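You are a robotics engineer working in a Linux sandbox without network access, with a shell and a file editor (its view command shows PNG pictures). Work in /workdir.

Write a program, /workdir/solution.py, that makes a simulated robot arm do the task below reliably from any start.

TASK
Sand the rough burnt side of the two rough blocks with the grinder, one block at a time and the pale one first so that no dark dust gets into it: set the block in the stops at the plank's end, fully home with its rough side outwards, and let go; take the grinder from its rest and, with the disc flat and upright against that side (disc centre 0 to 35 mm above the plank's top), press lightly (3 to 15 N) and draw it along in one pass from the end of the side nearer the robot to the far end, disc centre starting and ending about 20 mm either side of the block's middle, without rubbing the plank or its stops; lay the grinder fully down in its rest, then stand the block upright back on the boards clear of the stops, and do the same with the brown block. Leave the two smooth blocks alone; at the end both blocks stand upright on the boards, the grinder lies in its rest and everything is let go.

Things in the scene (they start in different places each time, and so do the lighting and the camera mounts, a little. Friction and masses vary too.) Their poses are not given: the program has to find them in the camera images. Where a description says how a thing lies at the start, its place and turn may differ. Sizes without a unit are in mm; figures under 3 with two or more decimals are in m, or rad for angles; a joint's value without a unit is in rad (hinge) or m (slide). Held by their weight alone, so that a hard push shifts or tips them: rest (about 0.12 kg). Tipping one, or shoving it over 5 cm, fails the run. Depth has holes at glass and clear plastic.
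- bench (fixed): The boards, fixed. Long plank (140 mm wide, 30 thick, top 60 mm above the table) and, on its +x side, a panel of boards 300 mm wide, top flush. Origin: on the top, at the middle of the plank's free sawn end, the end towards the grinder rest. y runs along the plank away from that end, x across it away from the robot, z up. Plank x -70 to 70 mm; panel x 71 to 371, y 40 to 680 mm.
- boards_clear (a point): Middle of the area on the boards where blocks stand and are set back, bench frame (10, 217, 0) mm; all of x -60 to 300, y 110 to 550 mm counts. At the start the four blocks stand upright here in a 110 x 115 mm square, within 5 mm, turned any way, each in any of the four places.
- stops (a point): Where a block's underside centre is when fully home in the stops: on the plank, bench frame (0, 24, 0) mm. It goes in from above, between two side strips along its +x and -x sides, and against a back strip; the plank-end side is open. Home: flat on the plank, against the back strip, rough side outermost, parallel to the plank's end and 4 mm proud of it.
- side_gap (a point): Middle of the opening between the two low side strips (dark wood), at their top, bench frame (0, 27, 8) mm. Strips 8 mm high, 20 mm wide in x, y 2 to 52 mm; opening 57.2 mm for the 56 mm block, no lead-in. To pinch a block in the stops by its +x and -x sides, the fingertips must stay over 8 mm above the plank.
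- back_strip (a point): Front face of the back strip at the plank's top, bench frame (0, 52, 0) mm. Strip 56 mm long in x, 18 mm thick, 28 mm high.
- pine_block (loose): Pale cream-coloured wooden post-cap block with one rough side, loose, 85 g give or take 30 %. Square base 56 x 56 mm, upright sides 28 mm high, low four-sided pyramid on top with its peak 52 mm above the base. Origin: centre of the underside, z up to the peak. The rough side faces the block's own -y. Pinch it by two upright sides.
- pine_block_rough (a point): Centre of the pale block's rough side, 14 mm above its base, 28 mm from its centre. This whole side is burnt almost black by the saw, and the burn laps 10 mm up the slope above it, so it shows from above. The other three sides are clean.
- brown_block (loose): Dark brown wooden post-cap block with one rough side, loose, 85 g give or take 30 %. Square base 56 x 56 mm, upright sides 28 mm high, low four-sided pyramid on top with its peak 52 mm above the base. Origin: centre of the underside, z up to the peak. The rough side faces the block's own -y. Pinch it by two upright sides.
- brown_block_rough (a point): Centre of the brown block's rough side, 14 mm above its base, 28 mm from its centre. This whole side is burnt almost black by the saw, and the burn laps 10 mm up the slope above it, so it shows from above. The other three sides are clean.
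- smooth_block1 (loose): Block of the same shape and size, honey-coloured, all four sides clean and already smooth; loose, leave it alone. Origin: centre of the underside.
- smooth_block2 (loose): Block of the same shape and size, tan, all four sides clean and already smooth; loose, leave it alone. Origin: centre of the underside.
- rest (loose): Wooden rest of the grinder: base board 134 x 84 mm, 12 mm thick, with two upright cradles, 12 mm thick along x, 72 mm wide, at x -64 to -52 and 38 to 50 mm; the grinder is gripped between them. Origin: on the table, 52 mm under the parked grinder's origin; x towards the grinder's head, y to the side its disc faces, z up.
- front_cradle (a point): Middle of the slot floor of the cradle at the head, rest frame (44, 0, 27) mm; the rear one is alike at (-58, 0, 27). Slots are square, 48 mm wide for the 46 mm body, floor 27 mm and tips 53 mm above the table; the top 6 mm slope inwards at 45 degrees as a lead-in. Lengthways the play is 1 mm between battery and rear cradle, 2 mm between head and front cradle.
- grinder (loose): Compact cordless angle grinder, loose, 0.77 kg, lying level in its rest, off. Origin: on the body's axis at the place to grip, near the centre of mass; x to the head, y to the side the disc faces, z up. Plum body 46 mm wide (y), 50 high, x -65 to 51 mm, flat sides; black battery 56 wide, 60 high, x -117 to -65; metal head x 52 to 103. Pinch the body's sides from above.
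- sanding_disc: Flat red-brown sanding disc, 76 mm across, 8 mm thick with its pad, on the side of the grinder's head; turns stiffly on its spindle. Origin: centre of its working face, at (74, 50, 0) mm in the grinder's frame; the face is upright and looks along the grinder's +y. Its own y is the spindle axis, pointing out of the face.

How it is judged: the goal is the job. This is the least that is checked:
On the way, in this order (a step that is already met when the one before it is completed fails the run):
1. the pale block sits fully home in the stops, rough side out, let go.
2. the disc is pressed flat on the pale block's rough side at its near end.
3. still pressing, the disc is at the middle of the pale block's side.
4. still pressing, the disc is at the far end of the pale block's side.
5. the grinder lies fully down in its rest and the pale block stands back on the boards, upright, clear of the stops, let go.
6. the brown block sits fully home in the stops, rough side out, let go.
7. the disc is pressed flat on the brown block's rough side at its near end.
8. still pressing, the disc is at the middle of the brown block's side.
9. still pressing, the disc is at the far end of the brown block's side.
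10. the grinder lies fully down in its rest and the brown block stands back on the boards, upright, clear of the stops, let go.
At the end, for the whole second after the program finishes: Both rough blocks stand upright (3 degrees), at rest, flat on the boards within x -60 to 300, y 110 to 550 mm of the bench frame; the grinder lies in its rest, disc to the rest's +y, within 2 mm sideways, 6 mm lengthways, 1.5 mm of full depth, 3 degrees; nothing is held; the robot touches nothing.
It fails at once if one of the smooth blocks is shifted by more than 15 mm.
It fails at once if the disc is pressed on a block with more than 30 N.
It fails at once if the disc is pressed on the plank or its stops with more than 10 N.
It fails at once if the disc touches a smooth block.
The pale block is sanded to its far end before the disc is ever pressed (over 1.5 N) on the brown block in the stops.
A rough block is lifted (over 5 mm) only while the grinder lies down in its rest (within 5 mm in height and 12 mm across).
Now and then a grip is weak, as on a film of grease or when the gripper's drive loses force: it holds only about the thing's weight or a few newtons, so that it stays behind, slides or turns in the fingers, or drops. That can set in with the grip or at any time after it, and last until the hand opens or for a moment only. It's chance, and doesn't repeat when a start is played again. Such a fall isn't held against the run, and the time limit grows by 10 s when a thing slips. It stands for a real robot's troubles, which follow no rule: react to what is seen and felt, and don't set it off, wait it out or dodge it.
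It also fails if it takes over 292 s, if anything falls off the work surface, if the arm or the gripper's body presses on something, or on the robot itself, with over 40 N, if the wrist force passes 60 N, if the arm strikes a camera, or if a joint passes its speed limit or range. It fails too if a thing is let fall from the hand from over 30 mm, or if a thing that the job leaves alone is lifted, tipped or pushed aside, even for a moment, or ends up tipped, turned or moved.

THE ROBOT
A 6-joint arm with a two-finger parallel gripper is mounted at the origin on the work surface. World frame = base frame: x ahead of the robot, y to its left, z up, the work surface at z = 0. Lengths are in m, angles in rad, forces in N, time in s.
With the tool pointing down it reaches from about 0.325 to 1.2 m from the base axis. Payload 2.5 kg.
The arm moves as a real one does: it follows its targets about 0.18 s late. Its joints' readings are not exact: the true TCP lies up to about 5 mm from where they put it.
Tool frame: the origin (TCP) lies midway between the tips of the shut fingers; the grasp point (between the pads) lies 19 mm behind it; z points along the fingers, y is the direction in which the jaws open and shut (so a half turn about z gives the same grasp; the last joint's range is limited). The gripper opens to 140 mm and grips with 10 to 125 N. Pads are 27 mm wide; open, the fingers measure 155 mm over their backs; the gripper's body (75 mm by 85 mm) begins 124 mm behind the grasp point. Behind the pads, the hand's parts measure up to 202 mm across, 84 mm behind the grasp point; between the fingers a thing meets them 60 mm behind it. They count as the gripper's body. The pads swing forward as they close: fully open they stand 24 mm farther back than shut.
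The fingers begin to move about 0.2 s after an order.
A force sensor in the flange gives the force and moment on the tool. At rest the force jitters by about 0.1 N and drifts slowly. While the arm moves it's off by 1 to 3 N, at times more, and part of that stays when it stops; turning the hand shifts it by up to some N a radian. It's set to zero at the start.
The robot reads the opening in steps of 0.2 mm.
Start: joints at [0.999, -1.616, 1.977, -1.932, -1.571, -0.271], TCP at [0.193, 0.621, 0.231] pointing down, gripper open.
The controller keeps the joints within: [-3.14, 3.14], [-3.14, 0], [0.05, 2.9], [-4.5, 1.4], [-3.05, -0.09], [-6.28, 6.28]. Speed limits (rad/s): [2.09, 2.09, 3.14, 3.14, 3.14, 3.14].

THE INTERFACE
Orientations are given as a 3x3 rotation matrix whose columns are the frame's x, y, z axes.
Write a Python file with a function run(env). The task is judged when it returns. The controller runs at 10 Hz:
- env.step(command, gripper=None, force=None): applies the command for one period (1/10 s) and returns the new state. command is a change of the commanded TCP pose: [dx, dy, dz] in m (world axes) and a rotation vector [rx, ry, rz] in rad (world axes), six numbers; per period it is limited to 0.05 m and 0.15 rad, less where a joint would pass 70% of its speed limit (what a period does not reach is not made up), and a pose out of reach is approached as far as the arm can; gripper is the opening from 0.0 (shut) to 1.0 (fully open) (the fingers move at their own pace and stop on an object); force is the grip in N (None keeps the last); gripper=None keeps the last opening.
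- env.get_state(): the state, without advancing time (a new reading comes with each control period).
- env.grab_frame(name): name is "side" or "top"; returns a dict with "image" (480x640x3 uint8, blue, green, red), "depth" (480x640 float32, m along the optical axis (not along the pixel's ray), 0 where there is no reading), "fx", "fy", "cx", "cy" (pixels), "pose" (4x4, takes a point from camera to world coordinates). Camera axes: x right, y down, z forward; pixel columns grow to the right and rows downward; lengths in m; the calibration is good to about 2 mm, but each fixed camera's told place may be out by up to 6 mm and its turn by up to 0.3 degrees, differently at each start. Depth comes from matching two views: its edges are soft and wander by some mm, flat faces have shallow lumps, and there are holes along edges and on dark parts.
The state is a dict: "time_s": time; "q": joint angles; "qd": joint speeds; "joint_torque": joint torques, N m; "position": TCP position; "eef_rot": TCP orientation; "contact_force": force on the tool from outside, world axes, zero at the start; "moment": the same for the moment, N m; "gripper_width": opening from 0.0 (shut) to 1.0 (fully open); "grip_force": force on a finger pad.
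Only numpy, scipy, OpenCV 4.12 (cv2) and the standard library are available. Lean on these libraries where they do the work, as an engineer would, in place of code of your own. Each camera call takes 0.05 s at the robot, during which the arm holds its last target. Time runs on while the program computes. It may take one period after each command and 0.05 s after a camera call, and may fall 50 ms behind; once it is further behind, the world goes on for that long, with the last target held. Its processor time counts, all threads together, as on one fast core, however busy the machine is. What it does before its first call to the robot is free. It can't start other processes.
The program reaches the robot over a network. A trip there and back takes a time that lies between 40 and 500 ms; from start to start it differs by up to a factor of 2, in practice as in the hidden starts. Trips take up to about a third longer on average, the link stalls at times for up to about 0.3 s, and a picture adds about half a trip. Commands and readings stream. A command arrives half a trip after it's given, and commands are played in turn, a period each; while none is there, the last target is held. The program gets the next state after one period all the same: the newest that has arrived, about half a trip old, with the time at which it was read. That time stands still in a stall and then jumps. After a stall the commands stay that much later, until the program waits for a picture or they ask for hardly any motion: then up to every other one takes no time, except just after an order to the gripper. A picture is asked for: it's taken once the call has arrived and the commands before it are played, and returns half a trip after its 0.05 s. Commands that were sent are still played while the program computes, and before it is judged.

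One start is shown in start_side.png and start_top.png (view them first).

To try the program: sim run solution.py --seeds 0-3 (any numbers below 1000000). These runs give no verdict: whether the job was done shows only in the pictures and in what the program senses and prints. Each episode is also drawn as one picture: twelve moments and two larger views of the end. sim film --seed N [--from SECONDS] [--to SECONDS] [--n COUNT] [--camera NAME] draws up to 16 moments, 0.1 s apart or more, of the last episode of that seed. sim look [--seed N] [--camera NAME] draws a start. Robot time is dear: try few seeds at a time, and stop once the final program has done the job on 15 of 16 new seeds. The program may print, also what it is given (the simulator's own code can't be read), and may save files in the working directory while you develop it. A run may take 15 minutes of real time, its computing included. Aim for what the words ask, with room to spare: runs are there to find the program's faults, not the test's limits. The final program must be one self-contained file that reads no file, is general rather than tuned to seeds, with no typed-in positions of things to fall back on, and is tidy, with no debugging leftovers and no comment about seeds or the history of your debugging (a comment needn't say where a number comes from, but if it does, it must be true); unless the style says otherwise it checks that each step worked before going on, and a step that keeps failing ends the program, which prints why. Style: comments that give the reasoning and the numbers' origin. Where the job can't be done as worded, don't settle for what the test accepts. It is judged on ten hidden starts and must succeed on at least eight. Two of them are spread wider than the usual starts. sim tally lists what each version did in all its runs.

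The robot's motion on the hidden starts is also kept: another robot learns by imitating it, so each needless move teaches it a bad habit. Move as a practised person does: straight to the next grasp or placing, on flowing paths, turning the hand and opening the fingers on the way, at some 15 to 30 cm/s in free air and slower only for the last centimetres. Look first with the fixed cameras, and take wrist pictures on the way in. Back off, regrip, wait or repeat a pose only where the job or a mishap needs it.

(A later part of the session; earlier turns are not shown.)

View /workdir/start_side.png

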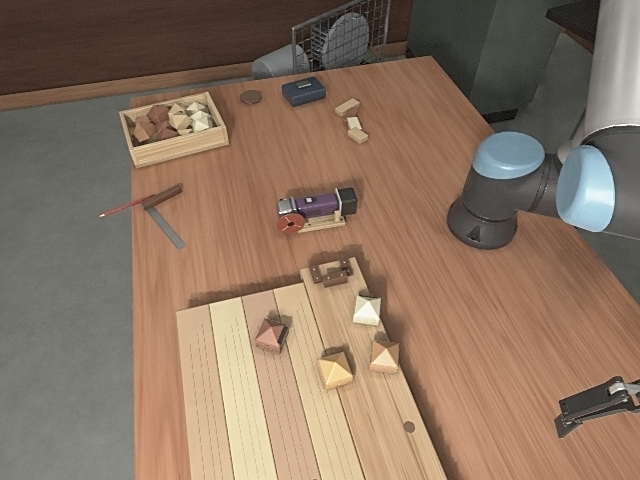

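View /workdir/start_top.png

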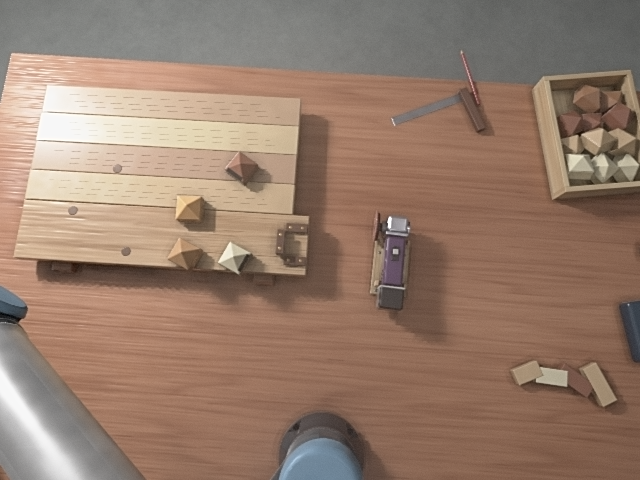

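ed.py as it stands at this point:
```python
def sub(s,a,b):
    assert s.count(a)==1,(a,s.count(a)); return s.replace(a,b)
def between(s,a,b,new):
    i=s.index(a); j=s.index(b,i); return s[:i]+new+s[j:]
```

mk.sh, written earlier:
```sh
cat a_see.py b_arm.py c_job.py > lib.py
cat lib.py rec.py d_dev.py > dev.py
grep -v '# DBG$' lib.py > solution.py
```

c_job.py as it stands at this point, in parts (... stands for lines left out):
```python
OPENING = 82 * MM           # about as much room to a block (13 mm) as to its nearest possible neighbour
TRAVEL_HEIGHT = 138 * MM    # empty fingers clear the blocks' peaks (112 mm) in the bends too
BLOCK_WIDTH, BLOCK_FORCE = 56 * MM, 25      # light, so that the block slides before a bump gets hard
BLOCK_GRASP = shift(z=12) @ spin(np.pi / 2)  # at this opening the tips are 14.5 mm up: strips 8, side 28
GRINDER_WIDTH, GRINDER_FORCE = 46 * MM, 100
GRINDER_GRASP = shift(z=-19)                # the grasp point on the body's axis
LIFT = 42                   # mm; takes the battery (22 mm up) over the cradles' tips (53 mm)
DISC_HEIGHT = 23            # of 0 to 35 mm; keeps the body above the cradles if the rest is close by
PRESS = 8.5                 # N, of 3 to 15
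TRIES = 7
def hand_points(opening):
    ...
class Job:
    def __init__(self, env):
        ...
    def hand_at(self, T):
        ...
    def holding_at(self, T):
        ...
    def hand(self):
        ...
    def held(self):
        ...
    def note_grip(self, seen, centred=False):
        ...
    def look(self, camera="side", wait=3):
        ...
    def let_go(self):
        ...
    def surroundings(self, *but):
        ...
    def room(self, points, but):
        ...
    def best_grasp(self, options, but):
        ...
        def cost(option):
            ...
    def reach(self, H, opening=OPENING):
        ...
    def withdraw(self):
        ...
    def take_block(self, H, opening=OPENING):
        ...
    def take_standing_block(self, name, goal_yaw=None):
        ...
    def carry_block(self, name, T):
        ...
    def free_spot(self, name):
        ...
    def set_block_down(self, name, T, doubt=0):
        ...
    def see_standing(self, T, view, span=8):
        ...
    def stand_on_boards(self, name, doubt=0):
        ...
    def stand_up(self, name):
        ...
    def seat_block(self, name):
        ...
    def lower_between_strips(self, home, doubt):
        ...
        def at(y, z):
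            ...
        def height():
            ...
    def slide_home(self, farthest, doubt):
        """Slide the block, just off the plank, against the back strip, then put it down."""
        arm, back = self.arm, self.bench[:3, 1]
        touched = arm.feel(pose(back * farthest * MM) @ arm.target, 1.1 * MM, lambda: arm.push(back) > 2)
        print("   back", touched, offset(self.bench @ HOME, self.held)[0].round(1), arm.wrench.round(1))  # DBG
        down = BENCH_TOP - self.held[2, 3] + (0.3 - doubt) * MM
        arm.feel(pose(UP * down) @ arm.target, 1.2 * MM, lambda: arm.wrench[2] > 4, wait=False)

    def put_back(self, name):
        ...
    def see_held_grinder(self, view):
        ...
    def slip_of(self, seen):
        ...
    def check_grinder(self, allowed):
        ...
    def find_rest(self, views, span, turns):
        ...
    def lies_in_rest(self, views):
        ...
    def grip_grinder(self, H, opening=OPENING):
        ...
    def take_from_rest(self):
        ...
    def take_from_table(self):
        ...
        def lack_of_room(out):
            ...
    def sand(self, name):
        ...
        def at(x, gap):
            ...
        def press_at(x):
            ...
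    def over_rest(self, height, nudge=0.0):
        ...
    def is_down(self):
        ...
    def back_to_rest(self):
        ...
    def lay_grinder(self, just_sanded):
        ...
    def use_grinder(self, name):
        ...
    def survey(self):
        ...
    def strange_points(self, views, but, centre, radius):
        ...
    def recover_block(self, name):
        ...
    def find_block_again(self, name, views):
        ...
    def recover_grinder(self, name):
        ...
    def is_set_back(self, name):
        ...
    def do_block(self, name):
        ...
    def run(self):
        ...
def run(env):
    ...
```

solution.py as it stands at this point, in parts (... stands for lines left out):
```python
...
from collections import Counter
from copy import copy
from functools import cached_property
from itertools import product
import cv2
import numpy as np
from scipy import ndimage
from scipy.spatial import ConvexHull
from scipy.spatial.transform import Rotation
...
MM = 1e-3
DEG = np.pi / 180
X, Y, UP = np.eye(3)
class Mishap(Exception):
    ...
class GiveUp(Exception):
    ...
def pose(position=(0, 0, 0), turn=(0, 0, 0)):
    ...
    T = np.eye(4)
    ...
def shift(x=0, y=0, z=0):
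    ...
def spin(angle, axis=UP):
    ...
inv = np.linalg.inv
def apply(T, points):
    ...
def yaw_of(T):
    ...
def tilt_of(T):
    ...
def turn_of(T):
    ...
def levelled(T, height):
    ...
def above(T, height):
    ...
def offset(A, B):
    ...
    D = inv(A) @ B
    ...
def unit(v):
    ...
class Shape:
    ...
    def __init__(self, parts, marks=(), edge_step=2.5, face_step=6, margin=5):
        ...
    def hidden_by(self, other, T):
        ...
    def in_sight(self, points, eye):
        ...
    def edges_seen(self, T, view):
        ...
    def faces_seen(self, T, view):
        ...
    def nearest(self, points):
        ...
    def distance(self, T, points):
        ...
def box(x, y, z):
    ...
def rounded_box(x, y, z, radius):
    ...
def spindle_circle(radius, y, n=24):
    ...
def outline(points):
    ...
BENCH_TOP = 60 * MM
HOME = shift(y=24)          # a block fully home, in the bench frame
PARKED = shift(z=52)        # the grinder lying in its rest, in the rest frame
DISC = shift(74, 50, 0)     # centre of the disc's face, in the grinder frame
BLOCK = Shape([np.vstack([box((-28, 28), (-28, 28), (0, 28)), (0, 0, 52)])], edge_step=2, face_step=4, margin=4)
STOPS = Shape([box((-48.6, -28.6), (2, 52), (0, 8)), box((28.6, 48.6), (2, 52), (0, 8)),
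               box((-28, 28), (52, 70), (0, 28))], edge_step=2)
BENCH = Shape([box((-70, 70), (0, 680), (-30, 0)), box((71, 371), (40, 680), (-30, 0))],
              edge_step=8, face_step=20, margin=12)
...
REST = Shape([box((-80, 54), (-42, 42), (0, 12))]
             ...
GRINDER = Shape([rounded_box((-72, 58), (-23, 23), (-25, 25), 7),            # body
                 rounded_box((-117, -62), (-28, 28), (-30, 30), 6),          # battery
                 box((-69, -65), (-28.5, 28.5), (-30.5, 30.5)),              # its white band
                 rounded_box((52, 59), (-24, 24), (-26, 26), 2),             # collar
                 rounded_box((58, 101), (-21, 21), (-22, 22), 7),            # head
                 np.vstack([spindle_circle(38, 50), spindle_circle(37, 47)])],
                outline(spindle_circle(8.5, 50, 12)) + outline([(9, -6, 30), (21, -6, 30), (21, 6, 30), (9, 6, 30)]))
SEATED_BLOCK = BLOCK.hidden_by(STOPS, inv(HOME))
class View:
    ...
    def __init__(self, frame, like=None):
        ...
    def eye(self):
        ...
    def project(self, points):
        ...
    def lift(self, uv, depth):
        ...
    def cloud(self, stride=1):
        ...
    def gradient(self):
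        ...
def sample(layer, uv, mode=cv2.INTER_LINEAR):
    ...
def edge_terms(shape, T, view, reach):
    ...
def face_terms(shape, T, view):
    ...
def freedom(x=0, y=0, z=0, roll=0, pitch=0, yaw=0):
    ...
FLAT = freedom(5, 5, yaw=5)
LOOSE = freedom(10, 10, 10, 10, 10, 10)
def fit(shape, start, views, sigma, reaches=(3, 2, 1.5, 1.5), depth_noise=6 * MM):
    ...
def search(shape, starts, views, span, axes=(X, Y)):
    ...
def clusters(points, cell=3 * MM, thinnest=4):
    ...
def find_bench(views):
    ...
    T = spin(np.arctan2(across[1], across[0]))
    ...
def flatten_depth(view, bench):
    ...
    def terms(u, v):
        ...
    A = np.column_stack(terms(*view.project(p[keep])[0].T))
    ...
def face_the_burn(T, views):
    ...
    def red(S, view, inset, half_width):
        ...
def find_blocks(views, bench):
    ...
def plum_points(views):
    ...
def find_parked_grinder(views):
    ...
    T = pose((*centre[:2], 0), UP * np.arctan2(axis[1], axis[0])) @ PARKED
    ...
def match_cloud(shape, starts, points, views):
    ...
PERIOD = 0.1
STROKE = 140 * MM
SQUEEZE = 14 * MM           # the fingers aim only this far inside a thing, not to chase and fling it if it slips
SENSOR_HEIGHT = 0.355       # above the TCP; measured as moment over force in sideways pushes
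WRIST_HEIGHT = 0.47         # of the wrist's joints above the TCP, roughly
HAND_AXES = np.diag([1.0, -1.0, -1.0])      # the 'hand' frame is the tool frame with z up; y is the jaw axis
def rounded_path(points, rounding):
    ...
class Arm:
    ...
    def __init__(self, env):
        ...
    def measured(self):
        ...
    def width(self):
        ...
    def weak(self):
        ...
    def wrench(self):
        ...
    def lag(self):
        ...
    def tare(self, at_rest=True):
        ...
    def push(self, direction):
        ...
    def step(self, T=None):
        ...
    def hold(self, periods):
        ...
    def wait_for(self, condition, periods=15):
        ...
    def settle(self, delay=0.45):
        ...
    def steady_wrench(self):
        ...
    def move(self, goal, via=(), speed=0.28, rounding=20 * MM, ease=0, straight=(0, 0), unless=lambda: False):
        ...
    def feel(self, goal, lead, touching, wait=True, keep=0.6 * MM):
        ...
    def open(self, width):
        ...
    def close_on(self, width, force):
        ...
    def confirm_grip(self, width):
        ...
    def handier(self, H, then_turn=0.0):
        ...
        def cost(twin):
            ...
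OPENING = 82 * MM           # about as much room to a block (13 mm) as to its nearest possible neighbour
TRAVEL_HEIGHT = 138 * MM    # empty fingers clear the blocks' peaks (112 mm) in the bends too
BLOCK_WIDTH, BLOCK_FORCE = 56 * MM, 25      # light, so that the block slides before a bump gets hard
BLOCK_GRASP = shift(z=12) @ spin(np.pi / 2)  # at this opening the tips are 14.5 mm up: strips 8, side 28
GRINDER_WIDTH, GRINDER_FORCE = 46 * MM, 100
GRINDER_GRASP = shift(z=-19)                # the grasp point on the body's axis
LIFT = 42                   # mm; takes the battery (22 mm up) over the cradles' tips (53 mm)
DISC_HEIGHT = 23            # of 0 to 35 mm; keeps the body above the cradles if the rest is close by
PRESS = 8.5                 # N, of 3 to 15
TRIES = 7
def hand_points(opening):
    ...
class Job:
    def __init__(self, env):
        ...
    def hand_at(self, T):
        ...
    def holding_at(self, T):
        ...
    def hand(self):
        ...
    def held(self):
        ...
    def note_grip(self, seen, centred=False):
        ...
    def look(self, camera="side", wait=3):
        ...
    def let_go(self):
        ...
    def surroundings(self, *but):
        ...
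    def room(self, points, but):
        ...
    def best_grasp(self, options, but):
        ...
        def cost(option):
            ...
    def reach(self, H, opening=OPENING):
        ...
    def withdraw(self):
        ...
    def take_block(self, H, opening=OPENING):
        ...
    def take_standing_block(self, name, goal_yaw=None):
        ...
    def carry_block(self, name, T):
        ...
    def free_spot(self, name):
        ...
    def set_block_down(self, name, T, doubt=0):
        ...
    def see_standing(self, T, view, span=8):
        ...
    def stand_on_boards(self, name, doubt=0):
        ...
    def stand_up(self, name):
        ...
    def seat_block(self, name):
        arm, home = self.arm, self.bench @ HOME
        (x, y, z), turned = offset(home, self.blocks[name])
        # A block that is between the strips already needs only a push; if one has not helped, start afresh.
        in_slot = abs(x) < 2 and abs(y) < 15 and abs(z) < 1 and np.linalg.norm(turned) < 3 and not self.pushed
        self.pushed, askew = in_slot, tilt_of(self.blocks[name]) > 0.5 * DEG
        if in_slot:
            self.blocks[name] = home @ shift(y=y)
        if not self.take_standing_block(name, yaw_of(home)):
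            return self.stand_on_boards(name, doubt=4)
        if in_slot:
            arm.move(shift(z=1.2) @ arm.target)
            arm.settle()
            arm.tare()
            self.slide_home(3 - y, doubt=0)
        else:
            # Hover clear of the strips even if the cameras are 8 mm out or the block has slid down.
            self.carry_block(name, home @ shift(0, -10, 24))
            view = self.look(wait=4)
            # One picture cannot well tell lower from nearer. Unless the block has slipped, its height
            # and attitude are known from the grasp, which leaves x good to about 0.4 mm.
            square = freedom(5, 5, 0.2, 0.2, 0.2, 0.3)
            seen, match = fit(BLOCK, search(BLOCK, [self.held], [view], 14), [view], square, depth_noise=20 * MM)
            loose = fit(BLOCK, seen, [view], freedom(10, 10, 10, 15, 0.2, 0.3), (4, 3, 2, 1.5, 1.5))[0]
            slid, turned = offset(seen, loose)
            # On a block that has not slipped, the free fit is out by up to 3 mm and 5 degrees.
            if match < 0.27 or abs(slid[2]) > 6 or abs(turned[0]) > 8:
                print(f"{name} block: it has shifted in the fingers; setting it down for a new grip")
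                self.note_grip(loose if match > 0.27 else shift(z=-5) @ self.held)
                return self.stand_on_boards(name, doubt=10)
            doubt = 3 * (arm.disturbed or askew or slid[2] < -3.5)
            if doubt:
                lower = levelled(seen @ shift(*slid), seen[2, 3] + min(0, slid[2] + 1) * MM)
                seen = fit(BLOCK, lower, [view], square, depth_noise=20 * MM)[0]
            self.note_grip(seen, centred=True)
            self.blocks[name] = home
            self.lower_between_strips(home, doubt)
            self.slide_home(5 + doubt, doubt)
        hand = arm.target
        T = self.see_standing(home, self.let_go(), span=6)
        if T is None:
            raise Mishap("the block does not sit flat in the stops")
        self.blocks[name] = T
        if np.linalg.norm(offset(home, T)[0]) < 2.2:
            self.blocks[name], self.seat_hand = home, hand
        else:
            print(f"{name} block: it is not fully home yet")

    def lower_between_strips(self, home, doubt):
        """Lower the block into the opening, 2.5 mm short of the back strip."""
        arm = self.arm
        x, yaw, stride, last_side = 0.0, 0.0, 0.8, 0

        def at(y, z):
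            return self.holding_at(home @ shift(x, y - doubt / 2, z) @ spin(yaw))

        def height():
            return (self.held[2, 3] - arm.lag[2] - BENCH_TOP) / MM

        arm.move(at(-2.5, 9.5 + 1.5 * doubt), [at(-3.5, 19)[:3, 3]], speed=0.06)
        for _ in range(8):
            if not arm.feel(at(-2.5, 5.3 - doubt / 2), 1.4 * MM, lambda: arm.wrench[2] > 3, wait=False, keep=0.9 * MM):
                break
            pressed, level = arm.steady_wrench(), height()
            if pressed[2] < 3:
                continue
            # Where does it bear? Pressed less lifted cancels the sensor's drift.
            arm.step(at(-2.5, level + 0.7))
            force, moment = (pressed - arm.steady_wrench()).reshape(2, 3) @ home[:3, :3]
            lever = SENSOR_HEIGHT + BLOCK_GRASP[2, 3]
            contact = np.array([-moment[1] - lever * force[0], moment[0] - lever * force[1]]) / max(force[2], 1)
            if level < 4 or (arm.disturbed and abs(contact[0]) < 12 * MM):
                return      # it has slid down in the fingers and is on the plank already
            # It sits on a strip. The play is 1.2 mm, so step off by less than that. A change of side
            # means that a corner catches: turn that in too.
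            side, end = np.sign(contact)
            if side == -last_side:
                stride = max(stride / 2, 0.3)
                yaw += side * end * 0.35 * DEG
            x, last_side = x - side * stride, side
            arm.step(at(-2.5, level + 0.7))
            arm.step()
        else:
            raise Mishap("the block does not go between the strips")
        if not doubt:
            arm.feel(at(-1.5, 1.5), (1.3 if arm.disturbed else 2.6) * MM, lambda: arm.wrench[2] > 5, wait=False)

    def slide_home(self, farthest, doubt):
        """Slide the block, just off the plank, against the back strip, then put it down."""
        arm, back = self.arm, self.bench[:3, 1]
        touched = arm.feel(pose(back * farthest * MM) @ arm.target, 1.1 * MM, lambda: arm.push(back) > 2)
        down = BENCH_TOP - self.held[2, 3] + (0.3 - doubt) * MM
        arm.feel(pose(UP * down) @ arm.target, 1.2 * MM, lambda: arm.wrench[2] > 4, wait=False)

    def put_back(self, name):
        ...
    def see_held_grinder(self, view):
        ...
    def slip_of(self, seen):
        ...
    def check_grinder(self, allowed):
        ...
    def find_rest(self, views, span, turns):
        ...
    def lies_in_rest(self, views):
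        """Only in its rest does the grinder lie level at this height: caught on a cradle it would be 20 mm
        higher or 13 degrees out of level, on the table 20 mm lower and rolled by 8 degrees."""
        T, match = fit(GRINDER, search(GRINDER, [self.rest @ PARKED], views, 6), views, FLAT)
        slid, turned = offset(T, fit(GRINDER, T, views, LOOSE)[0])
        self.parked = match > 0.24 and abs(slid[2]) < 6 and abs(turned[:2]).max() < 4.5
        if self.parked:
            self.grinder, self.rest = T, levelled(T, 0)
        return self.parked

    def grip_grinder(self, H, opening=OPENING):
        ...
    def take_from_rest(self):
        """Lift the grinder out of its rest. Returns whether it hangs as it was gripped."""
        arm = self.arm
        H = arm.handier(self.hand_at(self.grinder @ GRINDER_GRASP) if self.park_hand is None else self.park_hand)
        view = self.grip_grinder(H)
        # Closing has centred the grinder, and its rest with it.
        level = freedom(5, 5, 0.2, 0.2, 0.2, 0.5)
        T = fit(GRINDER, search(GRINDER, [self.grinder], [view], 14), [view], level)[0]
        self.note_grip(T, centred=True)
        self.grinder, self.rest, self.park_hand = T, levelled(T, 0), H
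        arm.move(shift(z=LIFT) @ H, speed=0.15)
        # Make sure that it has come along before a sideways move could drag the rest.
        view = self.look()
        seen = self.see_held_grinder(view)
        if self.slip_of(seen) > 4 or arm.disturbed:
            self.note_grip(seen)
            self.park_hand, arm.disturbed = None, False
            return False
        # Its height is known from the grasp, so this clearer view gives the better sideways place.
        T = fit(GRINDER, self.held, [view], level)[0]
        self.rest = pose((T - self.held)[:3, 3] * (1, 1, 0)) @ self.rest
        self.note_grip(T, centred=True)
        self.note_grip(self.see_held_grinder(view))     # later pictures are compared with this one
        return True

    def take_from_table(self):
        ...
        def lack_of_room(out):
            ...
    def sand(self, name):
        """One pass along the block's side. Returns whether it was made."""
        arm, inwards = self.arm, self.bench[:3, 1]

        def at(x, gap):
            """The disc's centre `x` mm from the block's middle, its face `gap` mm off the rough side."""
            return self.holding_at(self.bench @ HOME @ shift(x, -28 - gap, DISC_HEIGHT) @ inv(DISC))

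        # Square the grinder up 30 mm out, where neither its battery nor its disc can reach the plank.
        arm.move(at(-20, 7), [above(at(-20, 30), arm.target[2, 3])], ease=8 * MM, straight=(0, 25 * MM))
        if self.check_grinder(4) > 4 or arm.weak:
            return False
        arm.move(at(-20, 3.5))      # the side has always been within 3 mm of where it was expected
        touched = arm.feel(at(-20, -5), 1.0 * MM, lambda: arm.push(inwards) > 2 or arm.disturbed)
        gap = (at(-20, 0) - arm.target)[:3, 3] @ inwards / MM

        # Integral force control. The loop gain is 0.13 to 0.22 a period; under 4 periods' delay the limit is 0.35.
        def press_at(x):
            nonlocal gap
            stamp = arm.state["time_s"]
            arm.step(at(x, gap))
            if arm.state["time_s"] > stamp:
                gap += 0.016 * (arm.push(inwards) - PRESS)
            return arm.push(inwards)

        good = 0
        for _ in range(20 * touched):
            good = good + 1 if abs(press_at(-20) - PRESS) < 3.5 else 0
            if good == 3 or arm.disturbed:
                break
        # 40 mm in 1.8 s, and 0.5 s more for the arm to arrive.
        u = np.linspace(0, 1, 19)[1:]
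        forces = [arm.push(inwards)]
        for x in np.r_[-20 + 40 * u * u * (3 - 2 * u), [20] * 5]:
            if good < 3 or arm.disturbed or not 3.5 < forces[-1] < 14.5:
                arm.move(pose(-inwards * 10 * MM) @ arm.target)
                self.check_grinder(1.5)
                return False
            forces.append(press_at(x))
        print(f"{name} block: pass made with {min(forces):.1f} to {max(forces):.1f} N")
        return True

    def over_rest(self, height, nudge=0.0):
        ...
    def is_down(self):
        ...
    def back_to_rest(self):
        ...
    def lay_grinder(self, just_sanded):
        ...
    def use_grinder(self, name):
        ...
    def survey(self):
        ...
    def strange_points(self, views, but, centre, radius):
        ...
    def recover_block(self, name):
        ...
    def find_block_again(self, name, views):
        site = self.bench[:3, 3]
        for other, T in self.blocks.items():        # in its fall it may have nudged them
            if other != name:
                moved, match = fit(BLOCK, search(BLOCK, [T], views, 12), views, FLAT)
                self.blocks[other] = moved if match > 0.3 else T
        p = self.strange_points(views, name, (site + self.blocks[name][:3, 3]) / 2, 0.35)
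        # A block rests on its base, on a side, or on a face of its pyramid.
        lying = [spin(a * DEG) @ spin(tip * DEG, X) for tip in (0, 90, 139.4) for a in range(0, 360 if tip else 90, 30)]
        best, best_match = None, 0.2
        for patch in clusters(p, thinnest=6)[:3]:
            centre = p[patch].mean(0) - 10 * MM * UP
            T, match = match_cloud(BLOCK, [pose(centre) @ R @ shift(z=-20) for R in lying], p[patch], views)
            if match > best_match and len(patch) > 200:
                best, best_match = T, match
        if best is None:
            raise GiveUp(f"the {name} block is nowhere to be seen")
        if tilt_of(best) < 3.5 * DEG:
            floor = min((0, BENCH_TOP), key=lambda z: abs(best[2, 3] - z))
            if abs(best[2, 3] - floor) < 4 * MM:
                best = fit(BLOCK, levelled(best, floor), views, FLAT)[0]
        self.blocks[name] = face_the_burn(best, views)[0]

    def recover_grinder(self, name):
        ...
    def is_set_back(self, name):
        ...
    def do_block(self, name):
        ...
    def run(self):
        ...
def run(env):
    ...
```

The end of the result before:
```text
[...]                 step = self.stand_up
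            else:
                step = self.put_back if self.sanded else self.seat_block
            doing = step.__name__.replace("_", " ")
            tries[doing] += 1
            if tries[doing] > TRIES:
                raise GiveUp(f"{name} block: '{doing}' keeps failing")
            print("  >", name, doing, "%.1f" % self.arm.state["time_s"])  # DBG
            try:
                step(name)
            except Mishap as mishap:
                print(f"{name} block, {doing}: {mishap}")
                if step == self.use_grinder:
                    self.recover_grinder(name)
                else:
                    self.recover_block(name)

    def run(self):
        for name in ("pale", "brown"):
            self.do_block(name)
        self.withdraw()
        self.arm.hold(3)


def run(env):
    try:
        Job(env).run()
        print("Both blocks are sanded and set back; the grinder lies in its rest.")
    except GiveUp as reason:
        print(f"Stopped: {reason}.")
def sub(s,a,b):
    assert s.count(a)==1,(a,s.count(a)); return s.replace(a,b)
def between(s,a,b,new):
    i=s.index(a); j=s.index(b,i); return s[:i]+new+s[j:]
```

```bash
cd /workdir && cat > e.py <<'EOF'
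from ed import *
s=open('c_job.py').read()
s=sub(s,'''            # Hover clear of the strips even if the cameras are 8 mm out or the block has slid down.
            self.carry_block(name, home @ shift(0, -10, 24))
            view = self.look(wait=4)
''','''            # Turning the hand round can double the error between cameras and arm, to over 10 mm, so hover
            # higher than the back strip (28 mm) and see where the block really is.
            self.carry_block(name, home @ shift(0, -8, 34))
            faltered, arm.disturbed = arm.disturbed, False
            view = self.look(wait=4)
            if arm.disturbed:       # it may have slipped just after that picture
                view = self.look(wait=2)
            arm.disturbed |= faltered
''')
s=sub(s,"search(BLOCK, [self.held], [view], 14)","search(BLOCK, [self.held], [view], 20)")
s=sub(s,"arm.move(at(-2.5, 9.5 + 1.5 * doubt), [at(-3.5, 19)[:3, 3]], speed=0.06)",
 "arm.move(at(-2.5, 9.5 + 1.5 * doubt), [at(-4, 32)[:3, 3]], speed=0.08, rounding=6 * MM)")
s=sub(s,"search(GRINDER, [self.rest @ PARKED], views, 6)","search(GRINDER, [self.rest @ PARKED], views, 10)")
s=sub(s,"search(GRINDER, [self.grinder], [view], 14)","search(GRINDER, [self.grinder], [view], 18)")
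s=sub(s,"        touched = arm.feel(pose(back * farthest * MM)","        arm.feel(pose(back * farthest * MM)")
s=sub(s,'print("   back", touched, ','print("   back", ')
s=sub(s,"# the side has always been within 3 mm of where it was expected","# the gap is known to about 3 mm; the rest is felt")
s=sub(s,"the rest is felt","from here on it is felt")
s=sub(s,'''        site = self.bench[:3, 3]
''','')
s=sub(s,"(site + self.blocks[name][:3, 3]) / 2","(self.bench + self.blocks[name])[:3, 3] / 2")
open('c_job.py','w').write(s)
EOF
python3 e.py && sh mk.sh && python3 -m py_compile solution.py && (python3 -m pyflakes solution.py || true); sim run dev.py --seeds 30-32 > b.txt; grep -E "^seed.*(ran|stopped)|peaks|block[:,]|Stopped|Both|strip|cradle|stray|Error|LOG|hover|home|parked|gripped|contact" b.txt
```

```text
seed 30: ran (104.29 s, 0.43 s of it while the program computed)
  peaks (forces smoothed over 0.04 s; joint_speed as a share of its limit): {'wrist_N': 15.4, 'joint_speed': 0.52}
      8.0    hover 0.45 [-1.18 -3.49 -0.03] [-0.3 -0.1 -1.8] [3.3 0.  0.1] False
     13.0    home [ 1.  -1.4 -0.  -0.  -0.   0.7]
     16.6    gripped [ 1.7 -5.   0.1] [ 0.  -0.3  0.5]
     20.8    contact gap 2.7
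     22.0 pale block: no pass made with this grip; laying the grinder down for a new one
     31.5    parked 0.37 [ 0.5 -1.   0. ] [-0.  -0.  -0.5] [ 0.2 -0.1  0.2] [-0.9 -0.6  0.2]
     33.3 pale block, use grinder: the grip is weak
     33.9    parked 0.41 [-1.  -1.4 -0. ] [ 0. -0.  0.] [ 0.5 -0.1 -0.2] [-0.2 -1.1  0.8]
     35.0    gripped [ 0.6 -1.8 -0. ] [ 0.2 -0.4  0.3]
     41.0    contact gap -1.2
     43.6 pale block: pass made with 5.9 to 9.0 N
     50.2    parked 0.38 [ 0.3 -1.6  0. ] [ 0.  -0.  -0.4] [ 0.5  0.7 -0.1] [ 0.6 -1.3  0.7]
     70.0    hover 0.44 [ 0.66 -0.42  0.03] [0.3 0.9 0.7] [ 0.8 -0.1  0.1] False
     74.8    home [ 0.2 -1.4  0.  -0.   0.  -0.2]
     78.4    gripped [ 0.3 -0.   0. ] [ 0.2 -0.3  0.2]
     84.0    contact gap -0.5
     86.6 brown block: pass made with 5.2 to 8.6 N
     93.9    parked 0.37 [ 0.4 -1.7 -0. ] [ 0.  -0.  -0.2] [ 0.4  0.2 -1.3] [ 1.2 -0.9  0.4]
    102.8 Both blocks are sanded and set back; the grinder lies in its rest.
    LOG /workdir/data/r_9428364211.pkl
seed 31: ran (77.09 s, 0.36 s of it while the program computed)
  peaks (forces smoothed over 0.04 s; joint_speed as a share of its limit): {'wrist_N': 14.76, 'joint_speed': 0.53}
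      7.2    hover 0.48 [-0.   -4.35  0.01] [0.1 1.8 0.2] [ 3.8 -0.  -0.3] False
     12.5    home [ 0.5 -0.5  0.   0.  -0.  -0.7]
     16.3    gripped [ 1.6 -7.1 -0.1] [ 0.  -0.3  0.1]
     21.2    contact gap 1.5
     23.8 pale block: pass made with 6.2 to 8.6 N
     30.6    parked 0.40 [-0.  -0.3 -0. ] [-0.  -0.  -0.3] [ 0.5 -0.5 -0.5] [-0.3 -0.8  0.6]
     43.0    hover 0.52 [ 1.17  1.76 -0.02] [0.  0.1 0.4] [-0.5  0.  -0.1] False
     48.4    home [ 0.2 -0.3  0.   0.  -0.  -0.5]
     52.2    gripped [ 0.7 -0.3 -0.1] [ 0.1 -0.2  0.3]
     57.3    contact gap 1.3
     59.9 brown block: pass made with 6.0 to 8.6 N
     66.7    parked 0.40 [ 0.2 -0.5 -0. ] [ 0.  -0.  -0.1] [ 0.4 -0.7 -0.7] [ 0.1 -0.8  0.8]
     75.6 Both blocks are sanded and set back; the grinder lies in its rest.
    LOG /workdir/data/r_9395819221.pkl
seed 32: ran (77.41 s, 0.37 s of it while the program computed)
  peaks (forces smoothed over 0.04 s; joint_speed as a share of its limit): {'wrist_N': 21.67, 'joint_speed': 0.57}
      7.6    hover 0.57 [-1.31  5.3   0.  ] [0.1 0.4 0.1] [ 0.7 -0.1  0.1] False
     11.7    home [ 0.4 -0.8  0.  -0.   0.  -0.1]
     15.6    gripped [ 1.2  2.2 -0.1] [ 0.2 -0.3  0.3]
     21.5    contact gap -1.5
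     24.1 pale block: pass made with 7.2 to 8.6 N
     31.1    parked 0.34 [-0.3 -0.7 -0. ] [ 0.  -0.  -0.2] [ 0.3  0.1 -1.3] [ 1.6 -1.1  0.4]
     44.6    hover 0.39 [ 0.29 -1.8  -0.04] [-0.2 -0.9 -1.5] [ 1.3 -0.   0.3] False
     48.5    home [ 0.4 -1.   0.   0.  -0.   0.2]
     52.4    gripped [ 0.5  0.1 -0.2] [ 0.1 -0.3  0.4]
     58.1    contact gap -1.0
     60.7 brown block: pass made with 6.2 to 8.6 N
     67.2    parked 0.35 [ 0.3 -0.4 -0. ] [ 0.  -0.  -0.4] [-0.2 -0.7 -2. ] [ 1.3 -0.7 -0.1]
     76.0 Both blocks are sanded and set back; the grinder lies in its rest.
    LOG /workdir/data/r_9395706549.pkl
```

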